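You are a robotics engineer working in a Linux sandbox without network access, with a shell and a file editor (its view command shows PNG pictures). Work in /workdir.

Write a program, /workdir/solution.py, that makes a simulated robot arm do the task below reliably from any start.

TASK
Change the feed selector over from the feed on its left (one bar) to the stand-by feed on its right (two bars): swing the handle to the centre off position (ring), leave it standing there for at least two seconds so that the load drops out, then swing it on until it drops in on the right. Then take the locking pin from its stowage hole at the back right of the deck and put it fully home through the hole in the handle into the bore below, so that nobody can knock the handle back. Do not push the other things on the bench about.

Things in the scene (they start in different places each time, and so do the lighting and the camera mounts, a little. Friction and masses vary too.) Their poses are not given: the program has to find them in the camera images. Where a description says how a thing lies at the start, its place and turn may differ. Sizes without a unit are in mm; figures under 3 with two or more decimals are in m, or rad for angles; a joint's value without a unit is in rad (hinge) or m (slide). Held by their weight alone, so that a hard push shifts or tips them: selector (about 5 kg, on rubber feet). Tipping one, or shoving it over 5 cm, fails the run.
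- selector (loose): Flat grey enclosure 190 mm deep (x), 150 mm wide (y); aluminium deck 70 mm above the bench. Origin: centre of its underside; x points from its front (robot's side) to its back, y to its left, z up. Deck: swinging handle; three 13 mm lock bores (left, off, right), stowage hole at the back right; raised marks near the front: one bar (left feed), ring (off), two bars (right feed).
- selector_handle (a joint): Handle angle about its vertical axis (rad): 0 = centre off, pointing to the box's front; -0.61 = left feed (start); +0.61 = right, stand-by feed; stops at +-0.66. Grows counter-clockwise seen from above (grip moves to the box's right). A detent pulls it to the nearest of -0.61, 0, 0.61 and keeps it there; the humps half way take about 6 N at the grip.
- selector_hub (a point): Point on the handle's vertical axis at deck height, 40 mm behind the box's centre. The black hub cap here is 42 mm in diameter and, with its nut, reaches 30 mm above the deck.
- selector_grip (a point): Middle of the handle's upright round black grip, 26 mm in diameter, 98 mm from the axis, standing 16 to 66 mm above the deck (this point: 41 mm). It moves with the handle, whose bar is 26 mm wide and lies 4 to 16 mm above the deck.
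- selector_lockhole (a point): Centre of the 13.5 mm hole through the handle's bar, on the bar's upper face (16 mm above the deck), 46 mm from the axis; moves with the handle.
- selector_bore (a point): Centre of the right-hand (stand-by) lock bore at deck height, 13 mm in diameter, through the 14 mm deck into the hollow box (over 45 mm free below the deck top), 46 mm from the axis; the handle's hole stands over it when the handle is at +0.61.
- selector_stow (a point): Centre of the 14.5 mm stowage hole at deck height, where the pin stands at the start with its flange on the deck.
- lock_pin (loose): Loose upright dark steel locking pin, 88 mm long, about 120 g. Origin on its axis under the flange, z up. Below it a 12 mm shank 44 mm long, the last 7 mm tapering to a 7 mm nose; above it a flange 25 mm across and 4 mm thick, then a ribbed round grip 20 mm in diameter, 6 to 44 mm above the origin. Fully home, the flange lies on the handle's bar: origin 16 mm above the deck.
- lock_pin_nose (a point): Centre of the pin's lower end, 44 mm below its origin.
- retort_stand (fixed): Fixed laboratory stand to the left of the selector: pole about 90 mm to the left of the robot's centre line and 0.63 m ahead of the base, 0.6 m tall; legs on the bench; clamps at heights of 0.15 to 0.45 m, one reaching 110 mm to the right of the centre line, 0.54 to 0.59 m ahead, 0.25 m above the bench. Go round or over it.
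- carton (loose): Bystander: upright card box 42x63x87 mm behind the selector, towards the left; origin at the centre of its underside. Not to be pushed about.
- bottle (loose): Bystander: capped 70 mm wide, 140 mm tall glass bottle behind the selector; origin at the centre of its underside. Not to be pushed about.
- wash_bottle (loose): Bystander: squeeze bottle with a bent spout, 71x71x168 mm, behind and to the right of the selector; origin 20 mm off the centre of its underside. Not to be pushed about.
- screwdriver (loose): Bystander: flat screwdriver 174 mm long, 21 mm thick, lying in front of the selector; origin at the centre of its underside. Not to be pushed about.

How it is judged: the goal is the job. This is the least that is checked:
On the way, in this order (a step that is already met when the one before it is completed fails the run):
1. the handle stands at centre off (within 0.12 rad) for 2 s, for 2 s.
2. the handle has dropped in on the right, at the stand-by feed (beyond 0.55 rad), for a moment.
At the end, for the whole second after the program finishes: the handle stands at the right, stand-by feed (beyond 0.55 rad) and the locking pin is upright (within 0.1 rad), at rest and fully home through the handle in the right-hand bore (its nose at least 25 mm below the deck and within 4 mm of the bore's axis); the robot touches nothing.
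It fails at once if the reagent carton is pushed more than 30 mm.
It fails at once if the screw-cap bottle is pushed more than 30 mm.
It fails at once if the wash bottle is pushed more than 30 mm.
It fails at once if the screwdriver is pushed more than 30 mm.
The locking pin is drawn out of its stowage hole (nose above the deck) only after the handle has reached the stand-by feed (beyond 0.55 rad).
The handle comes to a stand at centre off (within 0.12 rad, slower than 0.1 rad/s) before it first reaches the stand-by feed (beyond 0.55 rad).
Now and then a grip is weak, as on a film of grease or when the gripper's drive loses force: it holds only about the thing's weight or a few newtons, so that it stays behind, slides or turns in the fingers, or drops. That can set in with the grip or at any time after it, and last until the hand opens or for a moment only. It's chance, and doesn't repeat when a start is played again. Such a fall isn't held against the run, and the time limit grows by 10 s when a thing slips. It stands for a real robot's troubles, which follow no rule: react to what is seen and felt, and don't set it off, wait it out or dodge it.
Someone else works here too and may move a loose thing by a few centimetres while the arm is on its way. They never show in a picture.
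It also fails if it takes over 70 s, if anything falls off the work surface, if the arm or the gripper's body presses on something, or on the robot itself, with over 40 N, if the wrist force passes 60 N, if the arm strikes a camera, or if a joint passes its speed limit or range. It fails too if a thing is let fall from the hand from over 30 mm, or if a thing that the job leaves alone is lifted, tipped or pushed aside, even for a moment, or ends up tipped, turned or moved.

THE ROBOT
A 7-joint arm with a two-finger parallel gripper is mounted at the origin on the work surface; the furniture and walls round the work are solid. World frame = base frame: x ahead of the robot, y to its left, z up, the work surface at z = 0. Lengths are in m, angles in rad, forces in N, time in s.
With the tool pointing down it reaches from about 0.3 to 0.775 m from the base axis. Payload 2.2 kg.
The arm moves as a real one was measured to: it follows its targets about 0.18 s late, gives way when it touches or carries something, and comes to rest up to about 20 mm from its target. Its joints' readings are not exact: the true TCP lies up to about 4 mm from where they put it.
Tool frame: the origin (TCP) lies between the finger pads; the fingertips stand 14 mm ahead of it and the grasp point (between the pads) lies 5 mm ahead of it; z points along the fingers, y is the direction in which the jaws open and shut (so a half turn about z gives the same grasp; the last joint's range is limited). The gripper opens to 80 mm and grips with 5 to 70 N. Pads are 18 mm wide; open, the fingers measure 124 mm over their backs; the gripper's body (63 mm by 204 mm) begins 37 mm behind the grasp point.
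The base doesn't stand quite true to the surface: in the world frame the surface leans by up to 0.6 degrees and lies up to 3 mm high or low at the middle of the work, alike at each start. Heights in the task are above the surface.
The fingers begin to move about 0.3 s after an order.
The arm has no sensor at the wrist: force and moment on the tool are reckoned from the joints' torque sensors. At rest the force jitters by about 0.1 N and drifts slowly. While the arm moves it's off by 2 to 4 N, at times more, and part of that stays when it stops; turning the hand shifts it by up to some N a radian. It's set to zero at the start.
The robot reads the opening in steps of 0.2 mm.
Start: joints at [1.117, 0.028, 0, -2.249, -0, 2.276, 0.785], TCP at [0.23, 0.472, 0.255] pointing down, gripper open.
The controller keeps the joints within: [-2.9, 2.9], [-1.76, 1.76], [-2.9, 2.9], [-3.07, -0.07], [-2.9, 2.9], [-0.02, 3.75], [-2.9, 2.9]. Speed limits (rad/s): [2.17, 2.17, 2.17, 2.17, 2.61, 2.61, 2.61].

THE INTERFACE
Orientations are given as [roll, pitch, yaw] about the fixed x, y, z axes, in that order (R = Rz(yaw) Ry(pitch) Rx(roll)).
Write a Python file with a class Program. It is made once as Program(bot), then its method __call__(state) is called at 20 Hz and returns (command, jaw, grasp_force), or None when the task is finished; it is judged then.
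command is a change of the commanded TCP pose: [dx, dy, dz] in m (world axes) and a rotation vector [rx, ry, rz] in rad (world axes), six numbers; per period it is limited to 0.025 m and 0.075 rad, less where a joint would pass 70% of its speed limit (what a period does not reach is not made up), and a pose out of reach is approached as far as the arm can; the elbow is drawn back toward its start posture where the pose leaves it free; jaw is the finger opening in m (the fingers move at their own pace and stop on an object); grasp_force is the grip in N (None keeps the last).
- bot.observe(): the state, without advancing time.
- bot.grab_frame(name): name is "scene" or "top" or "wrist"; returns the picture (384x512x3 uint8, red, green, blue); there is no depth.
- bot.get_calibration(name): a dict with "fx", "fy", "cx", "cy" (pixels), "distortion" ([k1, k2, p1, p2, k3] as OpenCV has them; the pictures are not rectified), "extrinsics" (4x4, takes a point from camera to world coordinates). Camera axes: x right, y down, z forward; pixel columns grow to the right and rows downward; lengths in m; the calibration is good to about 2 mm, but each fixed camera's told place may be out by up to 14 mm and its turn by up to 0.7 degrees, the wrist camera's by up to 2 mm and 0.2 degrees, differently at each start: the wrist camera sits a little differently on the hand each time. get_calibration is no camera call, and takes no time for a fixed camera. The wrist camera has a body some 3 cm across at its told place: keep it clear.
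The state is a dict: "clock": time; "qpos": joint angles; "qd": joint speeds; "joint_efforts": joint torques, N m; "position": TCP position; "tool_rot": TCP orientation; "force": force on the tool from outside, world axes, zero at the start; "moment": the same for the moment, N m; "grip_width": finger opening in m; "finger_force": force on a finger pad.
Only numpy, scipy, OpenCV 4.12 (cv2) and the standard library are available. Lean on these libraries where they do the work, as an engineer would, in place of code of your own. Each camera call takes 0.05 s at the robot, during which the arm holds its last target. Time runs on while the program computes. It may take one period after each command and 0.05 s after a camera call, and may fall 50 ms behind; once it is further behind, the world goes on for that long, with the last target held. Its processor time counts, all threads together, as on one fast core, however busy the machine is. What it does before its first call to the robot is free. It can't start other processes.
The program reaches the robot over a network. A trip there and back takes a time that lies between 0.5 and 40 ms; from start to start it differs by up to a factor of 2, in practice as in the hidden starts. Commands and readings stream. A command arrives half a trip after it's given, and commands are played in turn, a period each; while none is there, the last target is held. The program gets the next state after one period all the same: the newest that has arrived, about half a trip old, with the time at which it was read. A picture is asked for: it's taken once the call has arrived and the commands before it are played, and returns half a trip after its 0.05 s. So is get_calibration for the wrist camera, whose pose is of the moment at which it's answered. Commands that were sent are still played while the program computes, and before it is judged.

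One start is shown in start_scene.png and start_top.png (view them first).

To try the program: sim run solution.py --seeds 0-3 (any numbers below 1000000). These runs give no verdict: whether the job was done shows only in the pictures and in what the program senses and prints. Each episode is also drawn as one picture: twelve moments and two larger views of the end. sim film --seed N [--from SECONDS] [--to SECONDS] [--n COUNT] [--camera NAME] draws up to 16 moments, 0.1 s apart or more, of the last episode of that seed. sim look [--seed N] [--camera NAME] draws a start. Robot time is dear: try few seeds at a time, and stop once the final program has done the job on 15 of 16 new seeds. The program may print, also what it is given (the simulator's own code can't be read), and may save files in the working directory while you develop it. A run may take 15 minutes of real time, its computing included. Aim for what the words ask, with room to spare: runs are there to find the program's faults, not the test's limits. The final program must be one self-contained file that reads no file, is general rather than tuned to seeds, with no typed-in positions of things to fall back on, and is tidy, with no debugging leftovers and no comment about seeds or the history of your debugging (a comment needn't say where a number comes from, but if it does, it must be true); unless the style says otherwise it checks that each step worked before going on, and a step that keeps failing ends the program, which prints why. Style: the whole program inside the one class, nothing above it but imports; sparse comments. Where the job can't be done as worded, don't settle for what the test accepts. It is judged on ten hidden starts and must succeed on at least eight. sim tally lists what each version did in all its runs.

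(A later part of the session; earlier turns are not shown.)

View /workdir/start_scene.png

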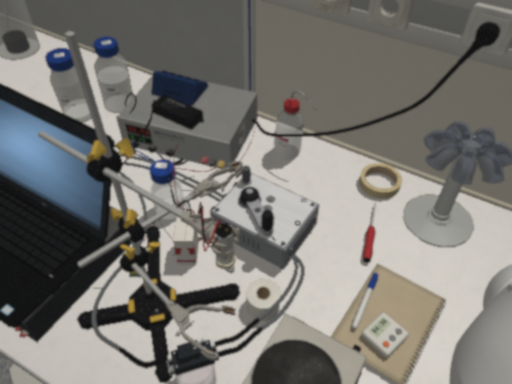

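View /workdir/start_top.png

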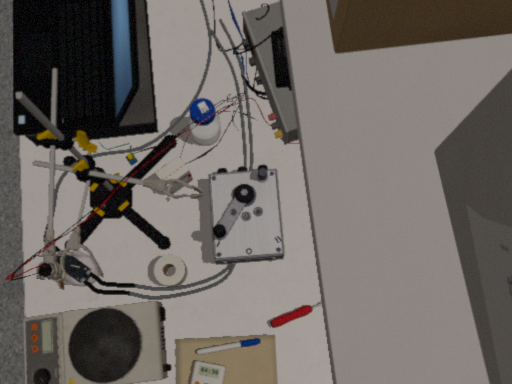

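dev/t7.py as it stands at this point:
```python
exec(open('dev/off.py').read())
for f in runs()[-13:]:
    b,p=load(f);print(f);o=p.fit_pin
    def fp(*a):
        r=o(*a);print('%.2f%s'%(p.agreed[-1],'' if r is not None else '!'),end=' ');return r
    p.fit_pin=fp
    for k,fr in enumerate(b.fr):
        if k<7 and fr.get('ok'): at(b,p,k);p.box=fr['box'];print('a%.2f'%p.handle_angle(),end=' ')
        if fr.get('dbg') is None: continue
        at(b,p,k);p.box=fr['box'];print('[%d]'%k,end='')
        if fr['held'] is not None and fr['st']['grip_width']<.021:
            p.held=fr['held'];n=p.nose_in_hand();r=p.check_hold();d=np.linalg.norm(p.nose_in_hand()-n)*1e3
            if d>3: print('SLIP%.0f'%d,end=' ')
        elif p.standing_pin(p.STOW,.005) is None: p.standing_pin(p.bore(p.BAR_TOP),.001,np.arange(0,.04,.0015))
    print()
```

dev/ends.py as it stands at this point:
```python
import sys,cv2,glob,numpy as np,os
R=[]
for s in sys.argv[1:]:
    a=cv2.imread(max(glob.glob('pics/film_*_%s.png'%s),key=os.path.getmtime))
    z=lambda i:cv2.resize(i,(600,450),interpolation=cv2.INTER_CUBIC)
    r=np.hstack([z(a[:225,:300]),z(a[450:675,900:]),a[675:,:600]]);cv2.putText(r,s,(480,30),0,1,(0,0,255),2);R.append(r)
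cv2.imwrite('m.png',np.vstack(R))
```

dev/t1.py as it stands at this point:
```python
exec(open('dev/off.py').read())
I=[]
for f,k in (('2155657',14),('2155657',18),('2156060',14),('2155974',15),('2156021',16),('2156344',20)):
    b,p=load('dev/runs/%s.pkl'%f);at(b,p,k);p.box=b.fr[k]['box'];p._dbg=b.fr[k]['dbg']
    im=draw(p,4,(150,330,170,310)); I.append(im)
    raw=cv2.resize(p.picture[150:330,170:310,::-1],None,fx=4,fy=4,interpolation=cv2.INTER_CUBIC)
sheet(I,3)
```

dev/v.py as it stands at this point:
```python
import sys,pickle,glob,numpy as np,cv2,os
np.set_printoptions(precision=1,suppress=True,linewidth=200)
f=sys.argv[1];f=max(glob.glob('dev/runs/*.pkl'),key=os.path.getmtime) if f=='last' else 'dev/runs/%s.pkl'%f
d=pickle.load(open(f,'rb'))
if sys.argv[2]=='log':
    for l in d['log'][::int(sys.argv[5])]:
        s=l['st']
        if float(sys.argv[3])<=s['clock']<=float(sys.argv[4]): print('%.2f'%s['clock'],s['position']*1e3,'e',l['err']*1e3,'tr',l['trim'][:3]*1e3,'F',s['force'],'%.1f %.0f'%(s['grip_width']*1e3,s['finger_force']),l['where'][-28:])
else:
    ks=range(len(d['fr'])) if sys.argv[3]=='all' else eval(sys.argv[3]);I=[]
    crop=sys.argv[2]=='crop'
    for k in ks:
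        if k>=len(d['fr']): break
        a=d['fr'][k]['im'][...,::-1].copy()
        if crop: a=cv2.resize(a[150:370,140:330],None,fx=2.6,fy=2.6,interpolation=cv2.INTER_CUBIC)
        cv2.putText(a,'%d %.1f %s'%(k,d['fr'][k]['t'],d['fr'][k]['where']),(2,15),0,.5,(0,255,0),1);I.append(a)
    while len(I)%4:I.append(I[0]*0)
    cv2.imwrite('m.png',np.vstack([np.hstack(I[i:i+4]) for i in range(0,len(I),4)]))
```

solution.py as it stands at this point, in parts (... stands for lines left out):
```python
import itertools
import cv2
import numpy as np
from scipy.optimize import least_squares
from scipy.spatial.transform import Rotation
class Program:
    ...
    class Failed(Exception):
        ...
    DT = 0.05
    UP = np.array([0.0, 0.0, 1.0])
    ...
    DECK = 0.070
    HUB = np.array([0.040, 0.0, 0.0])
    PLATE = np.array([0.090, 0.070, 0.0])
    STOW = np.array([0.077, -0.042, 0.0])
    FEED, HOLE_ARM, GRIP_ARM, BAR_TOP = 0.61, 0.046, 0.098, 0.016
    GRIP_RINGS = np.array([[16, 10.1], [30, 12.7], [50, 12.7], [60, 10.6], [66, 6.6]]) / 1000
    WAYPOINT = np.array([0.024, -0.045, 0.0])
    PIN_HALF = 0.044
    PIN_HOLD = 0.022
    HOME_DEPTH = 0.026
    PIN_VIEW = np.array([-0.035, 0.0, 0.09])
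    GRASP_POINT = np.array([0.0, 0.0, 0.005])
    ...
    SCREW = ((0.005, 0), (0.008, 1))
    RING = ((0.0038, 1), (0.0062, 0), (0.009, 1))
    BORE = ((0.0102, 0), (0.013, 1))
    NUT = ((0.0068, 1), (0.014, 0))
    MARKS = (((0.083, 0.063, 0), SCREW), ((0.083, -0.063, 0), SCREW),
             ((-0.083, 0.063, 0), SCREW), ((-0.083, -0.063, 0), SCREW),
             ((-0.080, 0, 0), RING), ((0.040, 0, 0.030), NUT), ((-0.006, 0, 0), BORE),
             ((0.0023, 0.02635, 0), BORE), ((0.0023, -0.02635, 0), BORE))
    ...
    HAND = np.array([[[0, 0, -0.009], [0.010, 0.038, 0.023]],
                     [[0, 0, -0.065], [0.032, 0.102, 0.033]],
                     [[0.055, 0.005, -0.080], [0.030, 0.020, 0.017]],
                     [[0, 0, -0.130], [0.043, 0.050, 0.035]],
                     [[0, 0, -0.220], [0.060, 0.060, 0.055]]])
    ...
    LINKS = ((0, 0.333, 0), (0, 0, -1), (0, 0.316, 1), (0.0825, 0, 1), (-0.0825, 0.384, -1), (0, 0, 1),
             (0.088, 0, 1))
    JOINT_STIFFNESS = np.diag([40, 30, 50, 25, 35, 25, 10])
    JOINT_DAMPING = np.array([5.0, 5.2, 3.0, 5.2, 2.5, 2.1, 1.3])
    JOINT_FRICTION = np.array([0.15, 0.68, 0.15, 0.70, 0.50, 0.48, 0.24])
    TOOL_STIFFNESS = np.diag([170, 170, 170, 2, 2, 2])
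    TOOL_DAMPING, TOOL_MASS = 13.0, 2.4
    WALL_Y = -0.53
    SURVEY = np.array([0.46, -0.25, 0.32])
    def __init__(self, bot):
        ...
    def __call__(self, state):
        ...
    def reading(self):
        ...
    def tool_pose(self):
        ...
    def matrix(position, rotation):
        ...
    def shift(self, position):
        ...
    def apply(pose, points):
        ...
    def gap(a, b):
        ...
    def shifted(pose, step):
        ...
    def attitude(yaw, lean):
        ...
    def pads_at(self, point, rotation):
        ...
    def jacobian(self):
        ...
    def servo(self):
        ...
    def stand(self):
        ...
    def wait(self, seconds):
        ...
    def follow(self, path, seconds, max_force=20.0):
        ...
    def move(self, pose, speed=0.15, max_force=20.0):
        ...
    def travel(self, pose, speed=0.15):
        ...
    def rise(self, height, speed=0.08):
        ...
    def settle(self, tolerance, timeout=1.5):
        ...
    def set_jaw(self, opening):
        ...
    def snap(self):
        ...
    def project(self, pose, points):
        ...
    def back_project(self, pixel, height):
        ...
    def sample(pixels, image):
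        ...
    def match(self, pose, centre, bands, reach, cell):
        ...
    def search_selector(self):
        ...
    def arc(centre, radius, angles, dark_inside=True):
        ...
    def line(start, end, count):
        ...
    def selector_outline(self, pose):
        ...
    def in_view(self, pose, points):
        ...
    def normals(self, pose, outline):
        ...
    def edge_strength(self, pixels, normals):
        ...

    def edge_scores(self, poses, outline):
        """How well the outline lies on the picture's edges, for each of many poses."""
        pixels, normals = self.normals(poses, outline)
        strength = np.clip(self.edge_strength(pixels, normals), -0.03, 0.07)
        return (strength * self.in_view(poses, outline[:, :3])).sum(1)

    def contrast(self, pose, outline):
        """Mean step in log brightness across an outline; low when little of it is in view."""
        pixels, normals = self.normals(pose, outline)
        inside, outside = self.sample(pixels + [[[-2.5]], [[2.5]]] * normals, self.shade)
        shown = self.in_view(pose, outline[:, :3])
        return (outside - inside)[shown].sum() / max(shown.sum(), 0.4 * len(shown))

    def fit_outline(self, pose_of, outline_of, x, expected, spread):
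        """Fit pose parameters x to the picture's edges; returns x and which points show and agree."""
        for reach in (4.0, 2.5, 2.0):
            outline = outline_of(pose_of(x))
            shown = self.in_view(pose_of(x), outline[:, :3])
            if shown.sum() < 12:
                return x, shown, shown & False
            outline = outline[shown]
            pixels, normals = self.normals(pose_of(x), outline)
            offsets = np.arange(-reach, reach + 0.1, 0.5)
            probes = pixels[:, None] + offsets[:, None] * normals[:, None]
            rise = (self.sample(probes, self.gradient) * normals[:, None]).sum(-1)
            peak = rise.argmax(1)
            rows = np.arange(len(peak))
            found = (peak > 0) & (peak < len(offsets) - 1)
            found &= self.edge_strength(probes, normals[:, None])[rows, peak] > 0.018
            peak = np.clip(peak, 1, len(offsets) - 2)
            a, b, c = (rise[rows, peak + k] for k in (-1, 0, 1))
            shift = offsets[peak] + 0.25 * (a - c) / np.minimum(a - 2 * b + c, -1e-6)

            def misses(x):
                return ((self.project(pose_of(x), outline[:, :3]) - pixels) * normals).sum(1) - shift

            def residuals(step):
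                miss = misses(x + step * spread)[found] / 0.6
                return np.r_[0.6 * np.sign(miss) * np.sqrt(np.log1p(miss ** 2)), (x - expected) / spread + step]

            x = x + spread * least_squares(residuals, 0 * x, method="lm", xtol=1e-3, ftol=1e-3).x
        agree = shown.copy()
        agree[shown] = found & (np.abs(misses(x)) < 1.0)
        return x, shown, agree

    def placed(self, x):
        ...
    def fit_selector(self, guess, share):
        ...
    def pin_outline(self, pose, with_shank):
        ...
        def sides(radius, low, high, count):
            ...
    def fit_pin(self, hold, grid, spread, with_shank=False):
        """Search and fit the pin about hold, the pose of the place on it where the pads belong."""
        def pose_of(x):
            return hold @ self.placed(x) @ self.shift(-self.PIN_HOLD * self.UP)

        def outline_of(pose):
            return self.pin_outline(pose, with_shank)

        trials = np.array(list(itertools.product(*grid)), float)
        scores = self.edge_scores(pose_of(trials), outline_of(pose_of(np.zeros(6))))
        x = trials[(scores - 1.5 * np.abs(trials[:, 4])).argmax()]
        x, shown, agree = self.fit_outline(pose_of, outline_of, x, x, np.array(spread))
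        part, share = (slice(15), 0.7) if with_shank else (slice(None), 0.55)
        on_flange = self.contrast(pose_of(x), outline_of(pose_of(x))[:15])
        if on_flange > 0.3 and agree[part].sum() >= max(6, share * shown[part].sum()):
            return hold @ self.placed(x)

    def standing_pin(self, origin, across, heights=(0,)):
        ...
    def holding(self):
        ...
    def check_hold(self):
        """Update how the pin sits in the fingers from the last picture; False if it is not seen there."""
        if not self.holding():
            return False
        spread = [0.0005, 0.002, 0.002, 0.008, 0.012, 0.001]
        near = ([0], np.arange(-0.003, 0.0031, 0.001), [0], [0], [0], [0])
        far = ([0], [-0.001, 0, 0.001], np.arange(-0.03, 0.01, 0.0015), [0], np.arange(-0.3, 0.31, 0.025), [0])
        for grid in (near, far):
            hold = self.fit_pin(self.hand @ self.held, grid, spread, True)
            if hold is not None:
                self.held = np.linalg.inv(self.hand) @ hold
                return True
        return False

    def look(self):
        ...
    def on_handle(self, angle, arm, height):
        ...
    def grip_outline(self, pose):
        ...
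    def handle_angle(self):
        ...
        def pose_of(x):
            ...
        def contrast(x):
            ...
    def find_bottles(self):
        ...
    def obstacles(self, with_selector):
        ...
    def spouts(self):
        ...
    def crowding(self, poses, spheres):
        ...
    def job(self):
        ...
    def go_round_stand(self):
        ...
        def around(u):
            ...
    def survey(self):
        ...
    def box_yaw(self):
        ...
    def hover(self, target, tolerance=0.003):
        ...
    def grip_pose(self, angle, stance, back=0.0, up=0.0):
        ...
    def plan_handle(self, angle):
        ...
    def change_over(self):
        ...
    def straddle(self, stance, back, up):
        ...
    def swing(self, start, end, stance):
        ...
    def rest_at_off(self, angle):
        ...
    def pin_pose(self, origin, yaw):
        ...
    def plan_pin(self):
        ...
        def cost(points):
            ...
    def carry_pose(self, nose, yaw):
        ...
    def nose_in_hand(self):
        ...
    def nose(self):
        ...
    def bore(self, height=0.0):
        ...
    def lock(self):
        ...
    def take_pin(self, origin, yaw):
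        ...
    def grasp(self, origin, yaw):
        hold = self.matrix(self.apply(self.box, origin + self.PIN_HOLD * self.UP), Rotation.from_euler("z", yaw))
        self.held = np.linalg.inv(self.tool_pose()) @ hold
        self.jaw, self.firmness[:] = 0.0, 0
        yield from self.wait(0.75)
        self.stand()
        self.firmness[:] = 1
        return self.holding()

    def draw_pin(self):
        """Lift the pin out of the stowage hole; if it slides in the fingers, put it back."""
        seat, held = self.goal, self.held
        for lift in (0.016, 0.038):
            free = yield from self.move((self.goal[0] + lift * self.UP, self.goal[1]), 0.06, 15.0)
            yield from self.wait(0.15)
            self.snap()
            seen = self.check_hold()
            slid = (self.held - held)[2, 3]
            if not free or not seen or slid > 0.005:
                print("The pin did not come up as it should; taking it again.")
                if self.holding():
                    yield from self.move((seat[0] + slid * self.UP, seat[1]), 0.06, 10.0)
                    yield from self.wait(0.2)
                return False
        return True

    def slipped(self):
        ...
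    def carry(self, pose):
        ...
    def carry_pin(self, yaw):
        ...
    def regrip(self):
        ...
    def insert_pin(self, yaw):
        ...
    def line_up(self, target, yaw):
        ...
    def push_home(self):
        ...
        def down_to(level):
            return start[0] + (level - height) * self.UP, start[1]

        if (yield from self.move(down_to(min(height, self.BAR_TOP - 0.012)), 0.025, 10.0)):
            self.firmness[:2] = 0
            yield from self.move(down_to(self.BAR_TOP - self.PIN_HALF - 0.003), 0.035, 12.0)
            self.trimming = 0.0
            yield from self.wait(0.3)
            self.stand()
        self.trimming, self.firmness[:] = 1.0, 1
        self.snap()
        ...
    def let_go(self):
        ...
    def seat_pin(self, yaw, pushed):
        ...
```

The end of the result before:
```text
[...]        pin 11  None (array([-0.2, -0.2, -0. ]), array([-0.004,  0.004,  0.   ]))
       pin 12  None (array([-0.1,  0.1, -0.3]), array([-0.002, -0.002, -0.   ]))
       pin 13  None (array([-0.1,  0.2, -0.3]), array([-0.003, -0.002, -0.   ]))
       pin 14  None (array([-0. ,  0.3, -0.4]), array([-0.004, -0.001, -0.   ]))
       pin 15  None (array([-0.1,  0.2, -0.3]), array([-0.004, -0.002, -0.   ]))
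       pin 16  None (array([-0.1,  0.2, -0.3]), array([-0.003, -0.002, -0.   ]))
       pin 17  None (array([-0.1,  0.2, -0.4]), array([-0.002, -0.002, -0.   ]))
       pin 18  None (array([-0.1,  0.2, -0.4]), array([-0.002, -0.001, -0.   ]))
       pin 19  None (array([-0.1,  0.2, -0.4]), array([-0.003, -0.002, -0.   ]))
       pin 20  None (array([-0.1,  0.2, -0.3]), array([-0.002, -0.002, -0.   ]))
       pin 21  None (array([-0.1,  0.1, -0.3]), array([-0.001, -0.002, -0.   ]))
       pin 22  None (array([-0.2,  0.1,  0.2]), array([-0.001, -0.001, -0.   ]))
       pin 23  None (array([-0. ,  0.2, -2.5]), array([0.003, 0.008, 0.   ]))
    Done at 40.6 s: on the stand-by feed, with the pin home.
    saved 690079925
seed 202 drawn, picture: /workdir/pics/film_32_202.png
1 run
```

```bash
cd /workdir && python3 dev/v.py last log 26.6 29.4 2 | cut -c1-170; cat > dev/t9.py <<'E'
exec(open('dev/off.py').read())
import runpy
if len(sys.argv)>1: Program=runpy.run_path(sys.argv[1])['Program']
for f,k in (('690079925',10),('191070980',10),('224310690',10),('2156021',10),('2155658',10),('2155181',10),('2156344',15),('690079925',11)):
    b,p=load('dev/runs/%s.pkl'%f);at(b,p,k);p.held=b.fr[k]['held'];p.check_hold();h0=p.held;print(f,k)
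    for dy in (-3,0,3):
        o=[]
        for dz in range(-4,5):
            p.held=h0@p.shift(np.array([.5,dy,dz])*1e-3);r=p.check_hold();o.append('%5.1f'%((p.held-h0)[2,3]*1e3) if r else ' none')
        print('  ',*o)
E
python3 dev/t9.py
```

```text
26.63 [ 554.4 -298.   101.8] e [ 1.7 -1.1  1.5 -1.3 -1.9 -0.4] tr [-0.6 -2.1  3.7] F [ 3.  -2.1  2.3] 37.9 0 lock/take_pin/move/follow
26.73 [ 554.4 -297.9   98.1] e [ 1.7 -1.   0.9 -0.7 -1.2 -0.5] tr [-0.4 -2.3  3.9] F [ 2.6 -1.4  1.8] 37.9 0 lock/take_pin/move/follow
26.83 [ 554.5 -297.8   95.3] e [ 1.6 -0.9  0.2 -0.  -0.3 -0.6] tr [-0.2 -2.4  3.9] F [ 2.5 -1.2  2.1] 37.9 0 lock/take_pin/move/follow
26.93 [ 554.7 -297.8   93.5] e [ 1.4 -0.7 -0.3  0.7  0.7 -0.7] tr [ 0.  -2.5  3.9] F [ 2.3 -1.   2.2] 37.9 0 lock/take_pin/settle
27.03 [ 554.8 -297.9   92.6] e [ 1.3 -0.7 -0.3  1.1  1.2 -0.8] tr [ 0.1 -2.6  3.9] F [ 2.2 -1.2  2.2] 37.9 0 lock/take_pin/grasp/wait
27.27 [ 555.9 -298.4   92.9] e [ 0.2 -0.1 -0.8  2.2  2.8 -0.9] tr [ 0.1 -2.6  3.9] F [ 2.2 -1.1  1.9] 37.9 0 lock/take_pin/grasp/wait
27.37 [ 555.9 -298.5   92.9] e [ 0.2 -0.  -0.8  2.3  2.8 -0.9] tr [ 0.1 -2.6  3.9] F [ 2.2 -0.9  1.8] 37.9 0 lock/take_pin/grasp/wait
27.47 [ 555.9 -298.5   92.9] e [ 0.2 -0.  -0.8  2.4  2.7 -0.9] tr [ 0.1 -2.6  3.9] F [ 2.2 -0.9  1.8] 37.9 0 lock/take_pin/grasp/wait
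27.57 [ 555.9 -298.5   92.9] e [ 0.2 -0.  -0.8  2.5  2.6 -1. ] tr [ 0.1 -2.6  3.9] F [ 2.2 -0.8  1.7] 35.2 0 lock/take_pin/grasp/wait
27.67 [ 555.9 -298.5   92.9] e [ 0.2 -0.  -0.8  2.7  2.5 -1. ] tr [ 0.1 -2.6  3.9] F [ 2.2 -0.9  1.7] 26.3 0 lock/take_pin/grasp/wait
27.77 [ 555.9 -298.6   92.9] e [ 0.2  0.  -0.8  2.9  2.4 -1. ] tr [ 0.1 -2.6  3.9] F [ 2.2 -0.9  1.9] 19.1 40 lock/take_pin/grasp/wait
27.87 [ 555.9 -298.6   92.9] e [ 0.2  0.  -0.8  3.   2.3 -1.1] tr [ 0.1 -2.6  3.9] F [ 2.1 -1.   1.7] 19.1 40 lock/take_pin/grasp/wait
27.97 [ 555.9 -298.5   92.9] e [ 0.   0.  -0.   0.1 -0.  -0. ] tr [ 0.1 -2.6  3.9] F [ 2.2 -1.   1.7] 19.1 40 lock/draw_pin/move/follow
28.07 [ 555.9 -298.6   92.9] e [ 0.   0.   0.2  0.2 -0.1 -0.1] tr [ 0.1 -2.6  3.9] F [ 2.3 -0.7  1.7] 19.1 40 lock/draw_pin/move/follow
28.17 [ 556.  -298.6   92.9] e [-0.1  0.   1.5  0.7 -0.1 -0.3] tr [ 0.1 -2.6  4. ] F [ 2.4 -0.8  0.2] 19.1 40 lock/draw_pin/move/follow
28.27 [ 556.3 -298.7   93.8] e [-0.4  0.1  3.5  1.5  0.9 -0.5] tr [ 0.1 -2.5  4.5] F [ 2.7 -0.7 -0.3] 19.1 40 lock/draw_pin/move/follow
28.37 [ 556.5 -298.7   97.2] e [-0.6  0.1  3.8  1.4  0.7 -0.6] tr [ 0.  -2.5  5. ] F [ 2.7 -0.9 -2.8] 19.1 40 lock/draw_pin/move/follow
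28.47 [ 556.4 -298.7  102.3] e [-0.6  0.1  2.3  0.8 -0.6 -0.6] tr [-0.1 -2.5  5.3] F [ 2.1 -1.  -2.7] 19.1 40 lock/draw_pin/move/follow
28.57 [ 556.4 -298.7  107.5] e [-0.5  0.2 -0.2  0.4 -1.8 -0.5] tr [-0.1 -2.5  5.4] F [ 2.3 -1.5 -1.9] 19.1 40 lock/draw_pin/wait
28.67 [ 556.4 -298.7  110.7] e [-0.5  0.2 -2.2  0.3 -2.1 -0.5] tr [-0.2 -2.5  5.1] F [ 2.6 -1.  -1.1] 19.1 40 lock/draw_pin/move/follow
28.90 [ 554.7 -298.1  109.9] e [ 1.1 -0.5 -1.1 -1.  -4.9 -0.2] tr [-0.1 -2.5  5. ] F [ 3.5 -1.1 -0.8] 19.1 40 lock/draw_pin/move/follow
29.00 [ 554.6 -298.4  109.9] e [ 1.3 -0.2 -0.4 -0.8 -5.   0.2] tr [ 0.1 -2.6  4.9] F [ 3.3 -0.8 -0.7] 19.1 40 lock/draw_pin/move/follow
29.10 [ 554.8 -298.5  110.5] e [ 1.1 -0.1  1.3 -0.4 -4.2  0.2] tr [ 0.3 -2.6  5. ] F [ 2.7 -0.3 -1.3] 19.1 40 lock/draw_pin/move/follow
29.20 [ 555.5 -298.9  113. ] e [ 0.4  0.3  2.8  1.4 -0.9  0.2] tr [ 0.3 -2.6  5.3] F [ 2.5 -0.1 -2.2] 19.1 40 lock/draw_pin/move/follow
29.30 [ 556.1 -299.2  117.5] e [-0.2  0.6  3.2  2.7  1.3  0.2] tr [ 0.3 -2.5  5.6] F [ 1.8 -0.2 -2.6] 19.1 40 lock/draw_pin/move/follow
29.40 [ 556.  -299.2  124. ] e [-0.1  0.6  2.5  2.5  0.8  0.2] tr [ 0.3 -2.4  5.9] F [ 1.6  0.3 -3. ] 19.1 40 lock/draw_pin/move/follow
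690079925 10
    none  none  none  -0.4  -0.6  -0.8  -0.9  -1.2  none
    none  none  none  -0.4  -0.6  -0.8  -0.9  -1.2  -1.4
    none  none  -0.2  -0.4  -0.6  -0.8  -1.0  -1.2  -1.4
191070980 10
    none  none  -0.4  -0.6  -0.8  -0.9  -1.1  -1.3  none
    27.2  27.4  -0.3  -0.6  -0.8  -0.9  -1.1  -1.3   1.0
    none  -0.3  -0.3  -0.6  -0.8  -0.9  -1.1  none  none
224310690 10
    none  none  none  -0.5  -0.6  -0.8  -1.0  none  none
     0.3   0.3  -0.3  -0.5  -0.6  -0.8  -1.0  -1.2  -1.3
    none  none  none  -0.5  -0.6  -0.8  -1.0  none  none
2156021 10
    none  none   0.1  -0.0  -0.2  -0.4  -0.6  -0.8  -0.4
    -0.3  -0.2   0.1  -0.0  -0.2  -0.4  -0.6  -0.8  -0.4
    none  none   0.1  -0.0  -0.2  -0.4  -0.6  none  none
2155658 10
    31.4  31.5  -0.1  -0.2  -0.7  -0.9  -1.0  -1.2  24.5
    33.1  32.0  -0.1  -0.2  -0.7  -0.8  -1.0  24.8  24.6
    none  none  none  -0.2  -0.7  -0.9  -1.0  none  none
2155181 10
    none  none   0.3  -0.3  -0.5  -0.7  -0.9  -1.1  -1.3
    32.2  32.3  31.0  -0.3  -0.5  -0.6  -0.9  -1.1  -1.3
    none  none  none  -0.3  -0.5  -0.7  -0.9  -1.1  -1.3
2156344 15
    none  32.5  none  -0.1  -0.3  -0.5  -0.8  -1.1  -1.3
    none  none   0.2  -0.1  -0.3  -0.5  -0.8  -1.1  -1.3
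    none  none  none  -0.1  -0.3  -0.5  -0.8  -1.1  -1.3
690079925 11
    none   0.2   0.0  -0.1  -0.4  -0.7  -0.9  -1.1  -1.4
    -0.5   0.2   0.1  -0.1  -0.4  -0.7  -0.9  -1.1  -0.7
     0.4   0.2   0.1  -0.1  -0.4  -0.7  -0.9  -1.1  -1.4
```

```bash
cd /workdir && cp solution.py dev/v31.py && python3 - <<'E'
s=open('solution.py').read()
def rep(a,b,n=1):
    global s
    assert s.count(a)==1,a
    s=s.replace(a,b)
def cut(a,b,new=''):
    global s
    i=s.index(a);j=s.index(b,i) if b else len(s)
    s=s[:i]+new+s[j:]
cut("    def contrast(self","    def fit_outline",'''    def contrast(self, poses, outline):
        """Mean step in log brightness across an outline; low when little of it is in view."""
        pixels, normals = self.normals(poses, outline)
        inside, outside = (self.sample((pixels + side * normals).reshape(-1, len(outline), 2), self.shade)
                           for side in (-2.5, 2.5))
        shown = self.in_view(poses, outline[:, :3])
        step = (outside - inside).reshape(shown.shape)
        return (step * shown).sum(-1) / np.maximum(shown.sum(-1), 0.4 * len(outline))

''')
rep('''        scores = self.edge_scores(pose_of(trials), outline_of(pose_of(np.zeros(6))))
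''','''        poses, outline = pose_of(trials), outline_of(pose_of(np.zeros(6)))
        scores = self.edge_scores(poses, outline) + 2 * self.contrast(poses, outline[:15])
''')
rep("near = ([0], np.arange(-0.003, 0.0031, 0.001), [0], [0], [0], [0])","near = ([0], np.arange(-0.003, 0.0031, 0.001), np.arange(-0.004, 0.0041, 0.001), [0], [0], [0])")
rep('''        self.held = np.linalg.inv(self.tool_pose()) @ hold
        self.jaw, self.firmness[:] = 0.0, 0
        yield from self.wait(0.75)
''','''        self.jaw, self.firmness[:] = 0.0, 0
        yield from self.wait(0.75)
        self.held = np.linalg.inv(self.tool_pose()) @ hold
''')
rep('''            slid = (self.held - held)[2, 3]
            if not free or not seen or slid > 0.005:
''','''            if not free or not seen or (self.held - held)[2, 3] > 0.005:
''')
rep('''                    yield from self.move((seat[0] + slid * self.UP, seat[1]), 0.06, 10.0)
                    yield from self.wait(0.2)
''','''                    self.trimming = 0.0
                    yield from self.move(seat, 0.05, 10.0)
                    yield from self.wait(0.2)
                    self.trimming = 1.0
''')
open('solution.py','w').write(s)
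E
python3 dev/t9.py
cat > dev/t7.py <<'E'
exec(open('dev/off.py').read())
for f in runs()[-13:]:
    b,p=load(f);print(f);n_=0
    for k,fr in enumerate(b.fr):
        if k<7:
            if fr.get('ok'): at(b,p,k);p.box=fr['box'];print('a%.2f'%p.handle_angle(),end=' ')
            continue
        at(b,p,k);p.box=fr['box'];print('[%d]'%k,end='')
        if fr['held'] is not None and fr['st']['grip_width']<.021:
            p.held=fr['held'];n=p.nose_in_hand();t=time.time();r=p.check_hold();d=np.linalg.norm(p.nose_in_hand()-n)*1e3
            print('h%.1f'%d if r else 'h-',end=' ')
        else:
            o=p.standing_pin(p.STOW,.005)
            if o is not None: print('s%.1f,%.1f'%tuple((o-p.STOW)[:2]*1e3),end=' ')
            o=p.standing_pin(p.bore(p.BAR_TOP),.001,np.arange(0,.04,.0015))
            if o is not None: print('B%.1f'%(o[2]*1e3),end=' ')
    print()
E
python3 dev/t7.py
```

```text
690079925 10
    -0.4  -0.6  -0.6  -0.6  -0.6  -0.6  -0.6  -0.6  -0.6
    -0.4  -0.6  -0.6  -0.6  -0.6  -0.6  -0.6  -0.6  -0.6
    -0.4  -0.6  -0.6  -0.6  -0.6  -0.6  -0.6  -0.6  -0.6
191070980 10
    -0.8  -0.9  -0.9  -0.9  -0.9  -0.9  -0.9  -0.9  -0.9
    -0.8  -0.9  -0.9  -0.9  -0.9  -0.9  -0.9  -0.9  -0.9
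    -0.8  -0.9  -0.9  -0.9  -0.9  -0.9  -0.9  -0.9  -0.9
224310690 10
    -0.7  -0.8  -0.8  -0.8  -0.8  -0.8  -0.8  -0.8  -0.8
    -0.7  -0.8  -0.8  -0.8  -0.8  -0.8  -0.8  -0.8  -0.8
    -0.7  -0.8  -0.8  -0.8  -0.8  -0.8  -0.8  -0.8  -0.8
2156021 10
    -0.2  -0.4  -0.4  -0.4  -0.4  -0.4  -0.4  -0.4  -0.4
    -0.2  -0.4  -0.4  -0.4  -0.4  -0.4  -0.4  -0.4  -0.4
    -0.2  -0.2  -0.2  -0.2  -0.2  -0.2  -0.2  -0.2  -0.2
2155658 10
    -0.6  -0.6  -0.6  -0.6  -0.6  -0.6  -0.6  -0.6  -0.6
    -0.6  -0.6  -0.6  -0.6  -0.6  -0.6  -0.6  -0.6  -0.6
    -0.6  -0.8  -0.8  -0.8  -0.8  -0.8  -0.8  -0.8  -0.8
2155181 10
    -0.5  -0.7  -0.7  -0.7  -0.7  -0.7  -0.7  -0.7  -0.7
    -0.5  -0.7  -0.7  -0.7  -0.7  -0.7  -0.7  -0.7  -0.7
    -0.5  -0.7  -0.7  -0.7  -0.7  -0.7  -0.7  -0.7  -0.7
2156344 15
    -0.3  -0.5  -0.5  -0.5  -0.5  -0.5  -0.5  -0.5  -0.5
    -0.3  -0.5  -0.5  -0.5  -0.5  -0.5  -0.5  -0.5  -0.5
    -0.3  -0.5  -0.5  -0.5  -0.5  -0.5  -0.5  -0.5  -0.5
690079925 11
    -0.4  -0.7  -0.7  -0.7  -0.7  -0.7  -0.7  -0.7  -0.7
    -0.4  -0.4  -0.4  -0.4  -0.4  -0.4  -0.4  -0.4  -0.4
    -0.4  -0.4  -0.4  -0.4  -0.4  -0.4  -0.4  -0.4  -0.4
dev/runs/2151840.pkl
a-0.60 a-0.61 a-0.61 a-0.00 a-0.01 a0.61 a0.61 [7]s-0.2,0.1 [8]s2.0,4.2 [9]s2.3,4.2 [10]h2.8 [11]h1.5 [12]h0.7 [13]h0.5 [14]h0.7 [15]B13.3 
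dev/runs/2152338.pkl
a-0.62 a-0.61 a-0.62 a-0.00 a-0.00 a0.61 a0.61 [7]s0.1,0.1 [8]s1.8,0.8 [9]s1.0,1.5 [10]h0.7 [11]h1.4 [12]h1.2 [13]h1.3 [14]h1.4 [15]h1.1 [16]h1.0 
dev/runs/2154078.pkl
a-0.62 a-0.61 a-0.62 a-0.01 a-0.01 a0.61 a0.61 [7]s0.1,0.1 [8]s1.6,-0.1 [9]s0.1,0.0 [10]s0.2,0.1 [11]s0.9,2.0 [12]s0.2,-0.2 [13]s0.1,0.2 [14]s2.1,0.9 [15]s0.1,-0.1 [16]s0.1,0.1 [17]s0.8,2.1 [18]s0.2,-0.1 
dev/runs/2155181.pkl
a-0.62 a-0.61 a-0.62 a-0.00 a-0.00 a0.61 a0.61 [7]s0.1,0.1 [8]s0.7,2.3 [9]s1.0,3.5 [10]h1.7 [11]h0.7 [12]h0.4 [13]h0.4 [14]B13.5 
dev/runs/2155658.pkl
a-0.62 a-0.61 a-0.61 a0.00 a0.00 a0.62 a0.62 [7]s-0.2,-0.1 [8]s0.3,1.8 [9]s-0.3,3.3 [10]h1.5 [11]h0.6 [12]h0.2 [13]h0.2 [14]h0.1 [15]B13.3 
dev/runs/2155974.pkl
a-0.61 a-0.61 a-0.61 a-0.00 a-0.00 a0.61 a0.61 [7]s0.0,0.1 [8]s-0.2,2.1 [9]s0.1,3.2 [10]h1.9 [11]h0.6 [12]h0.2 [13]h0.3 [14]h0.2 [15]B13.2 
dev/runs/2155657.pkl
a-0.61 a-0.61 a-0.61 a0.00 a0.00 a0.61 a0.61 [7]s-0.1,0.4 [8]s0.9,2.9 [9]s1.1,3.9 [10]h0.6 [11]h0.2 [12]h0.7 [13]h0.4 [14]B20.8 [15]B14.7 [16]B15.5 [17]h1.5 [18]B18.9 [19]B14.0 [20]B16.2 [21]h1.9 [22]B20.4 [23]B18.6 [24]B15.8 [25]h0.7 [26]B15.4 [27]B18.4 [28]B15.5 [29]B15.2 [30]h0.6 
dev/runs/2156060.pkl
a-0.61 a-0.61 a-0.61 a-0.00 a-0.00 a0.61 a0.61 [7]s0.0,0.5 [8]s0.8,3.1 [9]s1.1,3.6 [10]h0.6 [11]h0.1 [12]h0.3 [13]h0.4 [14]B13.6 
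dev/runs/2156021.pkl
a-0.61 a-0.61 a-0.61 a-0.00 a-0.00 a0.61 a0.61 [7]s0.1,0.0 [8]s1.1,1.9 [9]s0.9,3.5 [10]h3.7 [11]h0.6 [12]h0.2 [13]h0.1 [14]h0.5 [15]h0.3 [16]B13.3 
dev/runs/2156344.pkl
a-0.61 a-0.61 a-0.61 a0.01 a0.01 a0.62 a0.61 [7]s0.1,0.0 [8]s0.5,1.8 [9]s0.2,3.3 [10]h23.5 [11]s-0.5,0.7 [12]s-0.7,0.8 [13]s-0.2,2.4 [14]s-0.2,4.0 [15]h1.3 [16]h0.6 [17]h0.1 [18]h0.1 [19]h0.1 [20]B13.0 
dev/runs/191070980.pkl
a-0.61 a-0.61 a-0.61 a0.00 a0.00 a0.61 a0.62 [7]s0.1,0.0 [8]s0.2,1.6 [9]s0.6,2.5 [10]h1.3 [11]h0.6 [12]h0.4 [13]h0.5 [14]h13.6 [15]h- [16][17][18][19][20][21][22]
dev/runs/224310690.pkl
a-0.61 a-0.61 a-0.61 a-0.00 a0.00 a0.62 a0.61 [7]s-0.2,0.4 [8]s0.5,3.0 [9]s0.9,3.9 [10]h0.5 [11]h0.7 [12]h0.1 [13]h0.3 [14]h12.5 [15]h12.9 [16]h12.8 [17]h12.7 [18]h12.6 [19]h12.9 [20]h13.2 [21]h1.1 [22]h1.0 [23]h6.2 [24]h0.3 [25]h0.2 [26]h0.2 [27]h0.3 [28]h0.3 [29]h0.9 [30]h0.7 [31]B19.5 
dev/runs/690079925.pkl
a-0.61 a-0.62 a-0.61 a0.00 a-0.00 a0.61 a0.61 [7]s-0.2,0.3 [8]s0.3,2.2 [9]s0.9,3.2 [10]h2.6 [11]h0.6 [12]h0.5 [13]h0.5 [14]h0.6 [15]h0.4 [16]h0.5 [17]h0.6 [18]h0.5 [19]h0.4 [20]h0.3 [21]h0.3 [22]h0.4 [23]B13.5
```

```bash
cd /workdir && md5sum solution.py && sim run solution.py --seeds 300-303 && python3 dev/ends.py 300 301 302 303
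```

View /workdir/m.png

```text
336e6a50684c62c2ed3585fbb58e7e41  solution.py
seed 300: ran (44.83 s, 1.07 s of it while the program computed)
  peaks (forces smoothed over 0.04 s; joint_speed as a share of its limit): {'wrist_N': 8.62, 'joint_speed': 0.44}
  printed:
    Done at 43.3 s: on the stand-by feed, with the pin home.
seed 301: ran (42.54 s, 1.09 s of it while the program computed)
  peaks (forces smoothed over 0.04 s; joint_speed as a share of its limit): {'wrist_N': 9.18, 'joint_speed': 0.45}
  printed:
    Done at 41.0 s: on the stand-by feed, with the pin home.
seed 302: ran (43.16 s, 1.07 s of it while the program computed)
  peaks (forces smoothed over 0.04 s; joint_speed as a share of its limit): {'wrist_N': 8.24, 'joint_speed': 0.45}
  printed:
    Done at 41.6 s: on the stand-by feed, with the pin home.
seed 303: ran (41.85 s, 1.06 s of it while the program computed)
  peaks (forces smoothed over 0.04 s; joint_speed as a share of its limit): {'wrist_N': 8.53, 'joint_speed': 0.45}
  printed:
    Done at 40.3 s: on the stand-by feed, with the pin home.
seed 300 drawn, picture: /workdir/pics/film_36_300.png
seed 301 drawn, picture: /workdir/pics/film_36_301.png
seed 302 drawn, picture: /workdir/pics/film_36_302.png
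seed 303 drawn, picture: /workdir/pics/film_36_303.png
4 run
```

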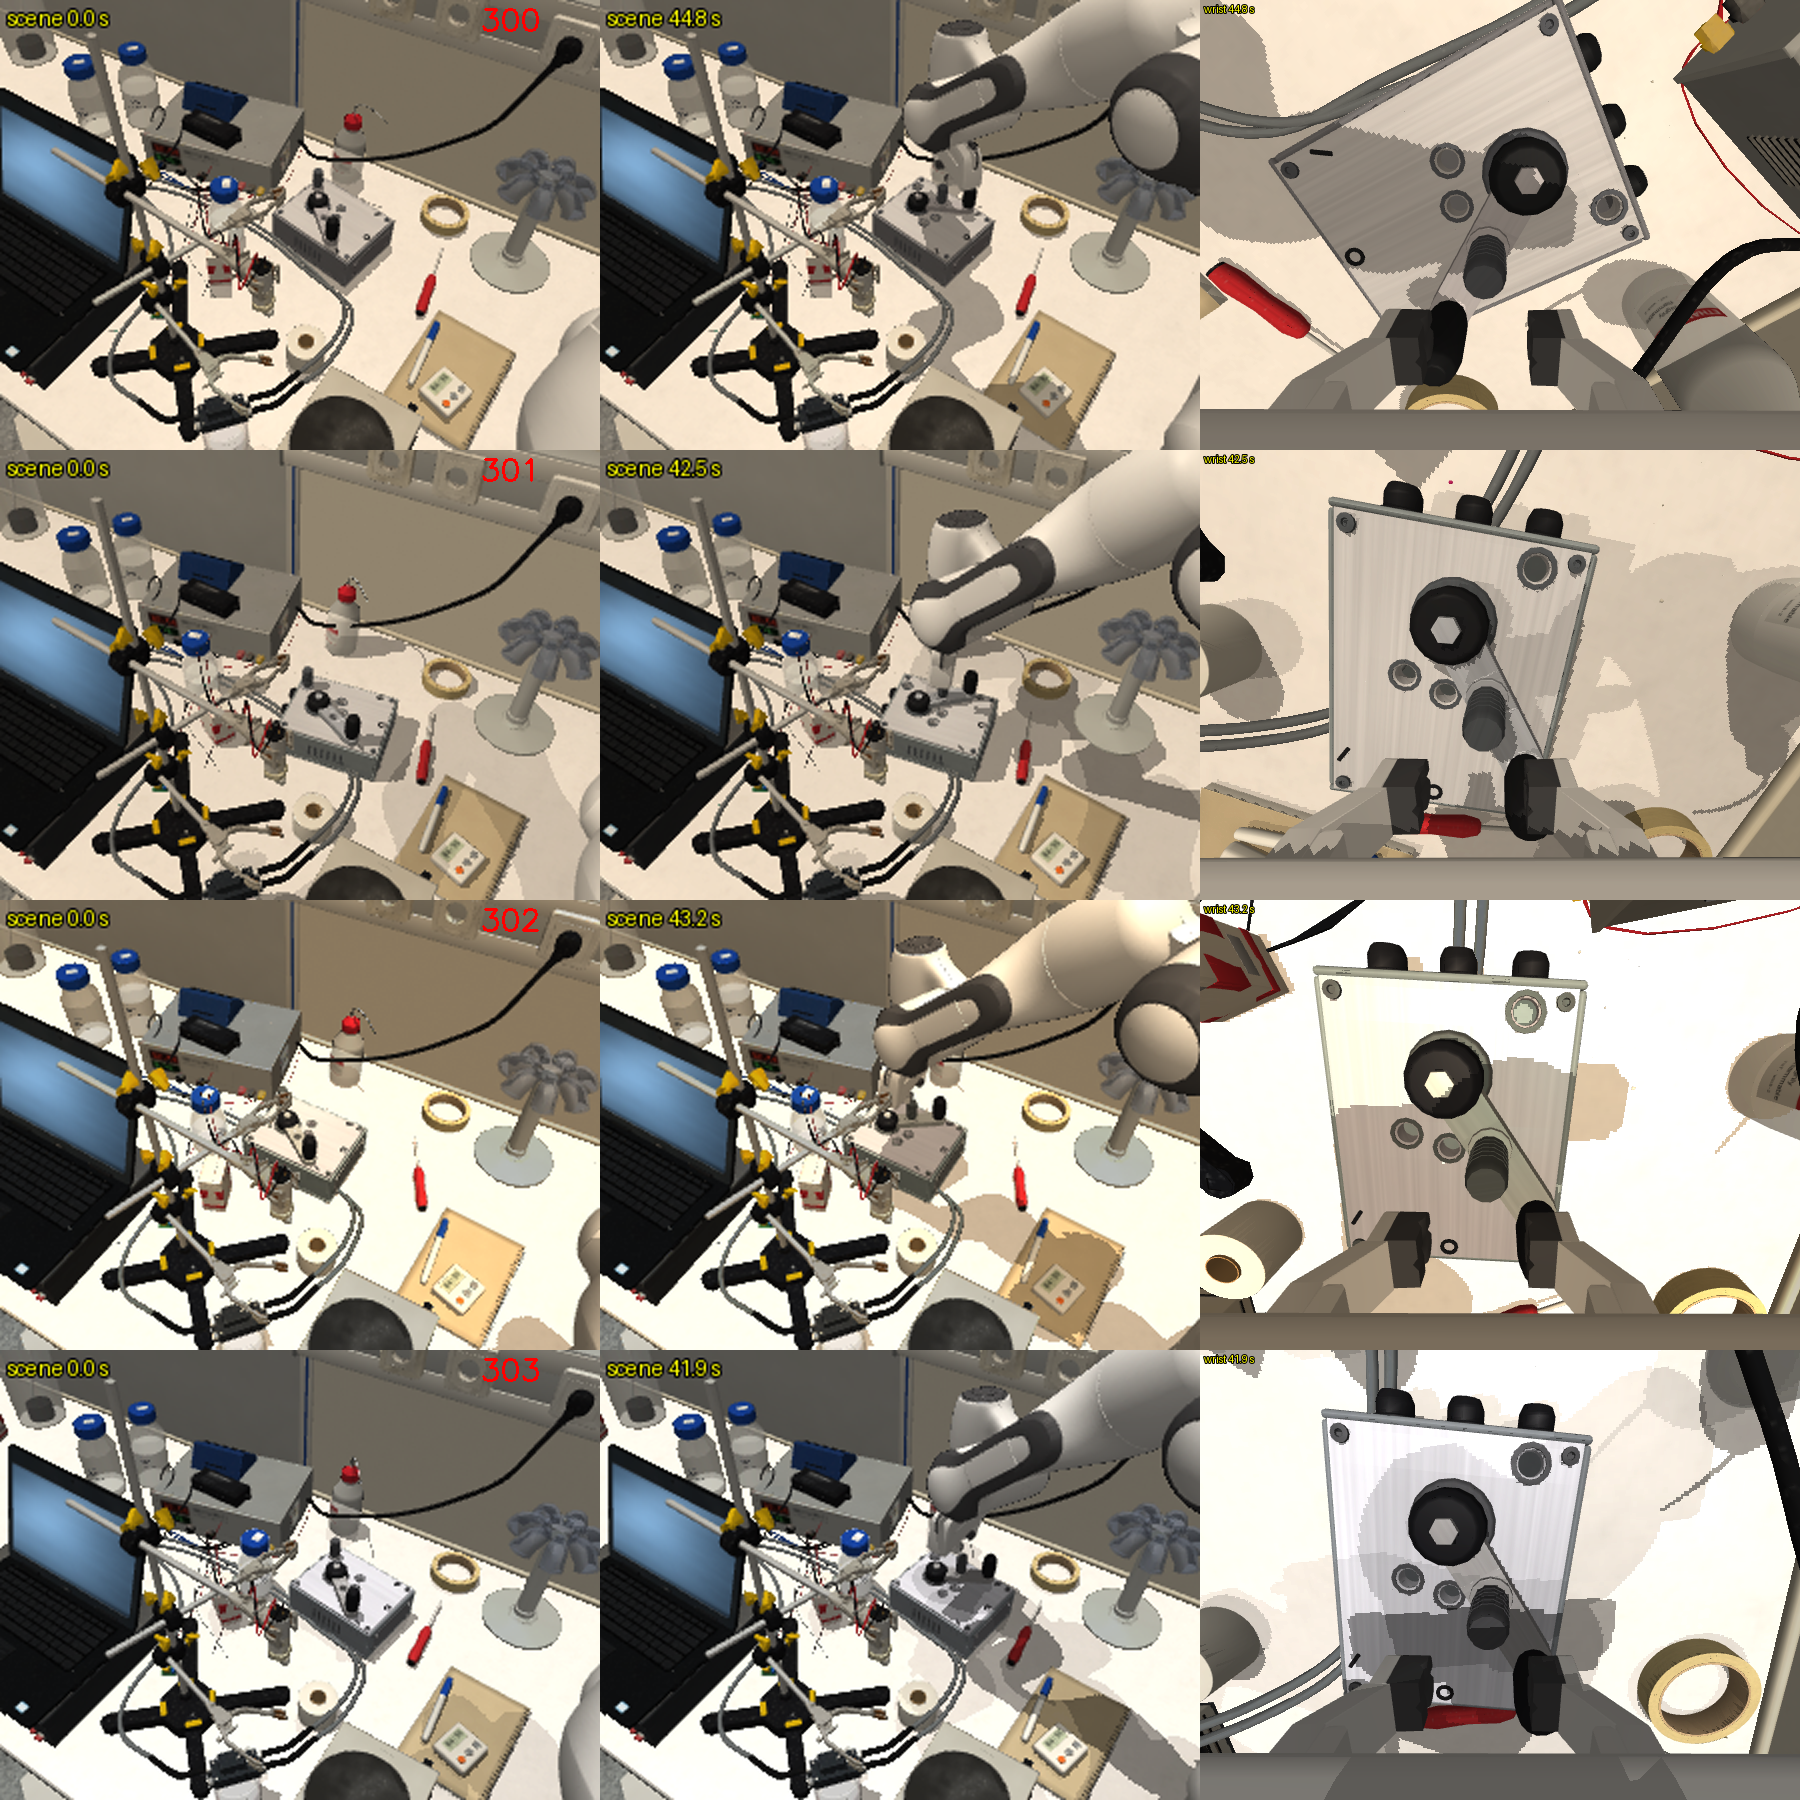

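```bash
cd /workdir && sim run solution.py --seeds 304-307 && python3 dev/ends.py 304 305 306 307
```

View /workdir/m.png

```text
seed 304: ran (55.33 s, 1.27 s of it while the program computed)
  peaks (forces smoothed over 0.04 s; joint_speed as a share of its limit): {'wrist_N': 8.4, 'joint_speed': 0.45}
  printed:
    The pin did not come up as it should; taking it again.
    Done at 53.8 s: on the stand-by feed, with the pin home.
seed 305: ran (44.38 s, 1.05 s of it while the program computed)
  peaks (forces smoothed over 0.04 s; joint_speed as a share of its limit): {'wrist_N': 8.93, 'joint_speed': 0.45}
  printed:
    Done at 42.9 s: on the stand-by feed, with the pin home.
seed 306: ran (43.63 s, 1.25 s of it while the program computed)
  peaks (forces smoothed over 0.04 s; joint_speed as a share of its limit): {'wrist_N': 9.28, 'joint_speed': 0.45}
  printed:
    Done at 42.1 s: on the stand-by feed, with the pin home.
seed 307: ran (43.22 s, 1.15 s of it while the program computed)
  peaks (forces smoothed over 0.04 s; joint_speed as a share of its limit): {'wrist_N': 10.25, 'joint_speed': 0.45}
  printed:
    Done at 41.7 s: on the stand-by feed, with the pin home.
seed 304 drawn, picture: /workdir/pics/film_40_304.png
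seed 305 drawn, picture: /workdir/pics/film_40_305.png
seed 306 drawn, picture: /workdir/pics/film_40_306.png
seed 307 drawn, picture: /workdir/pics/film_40_307.png
4 run
```

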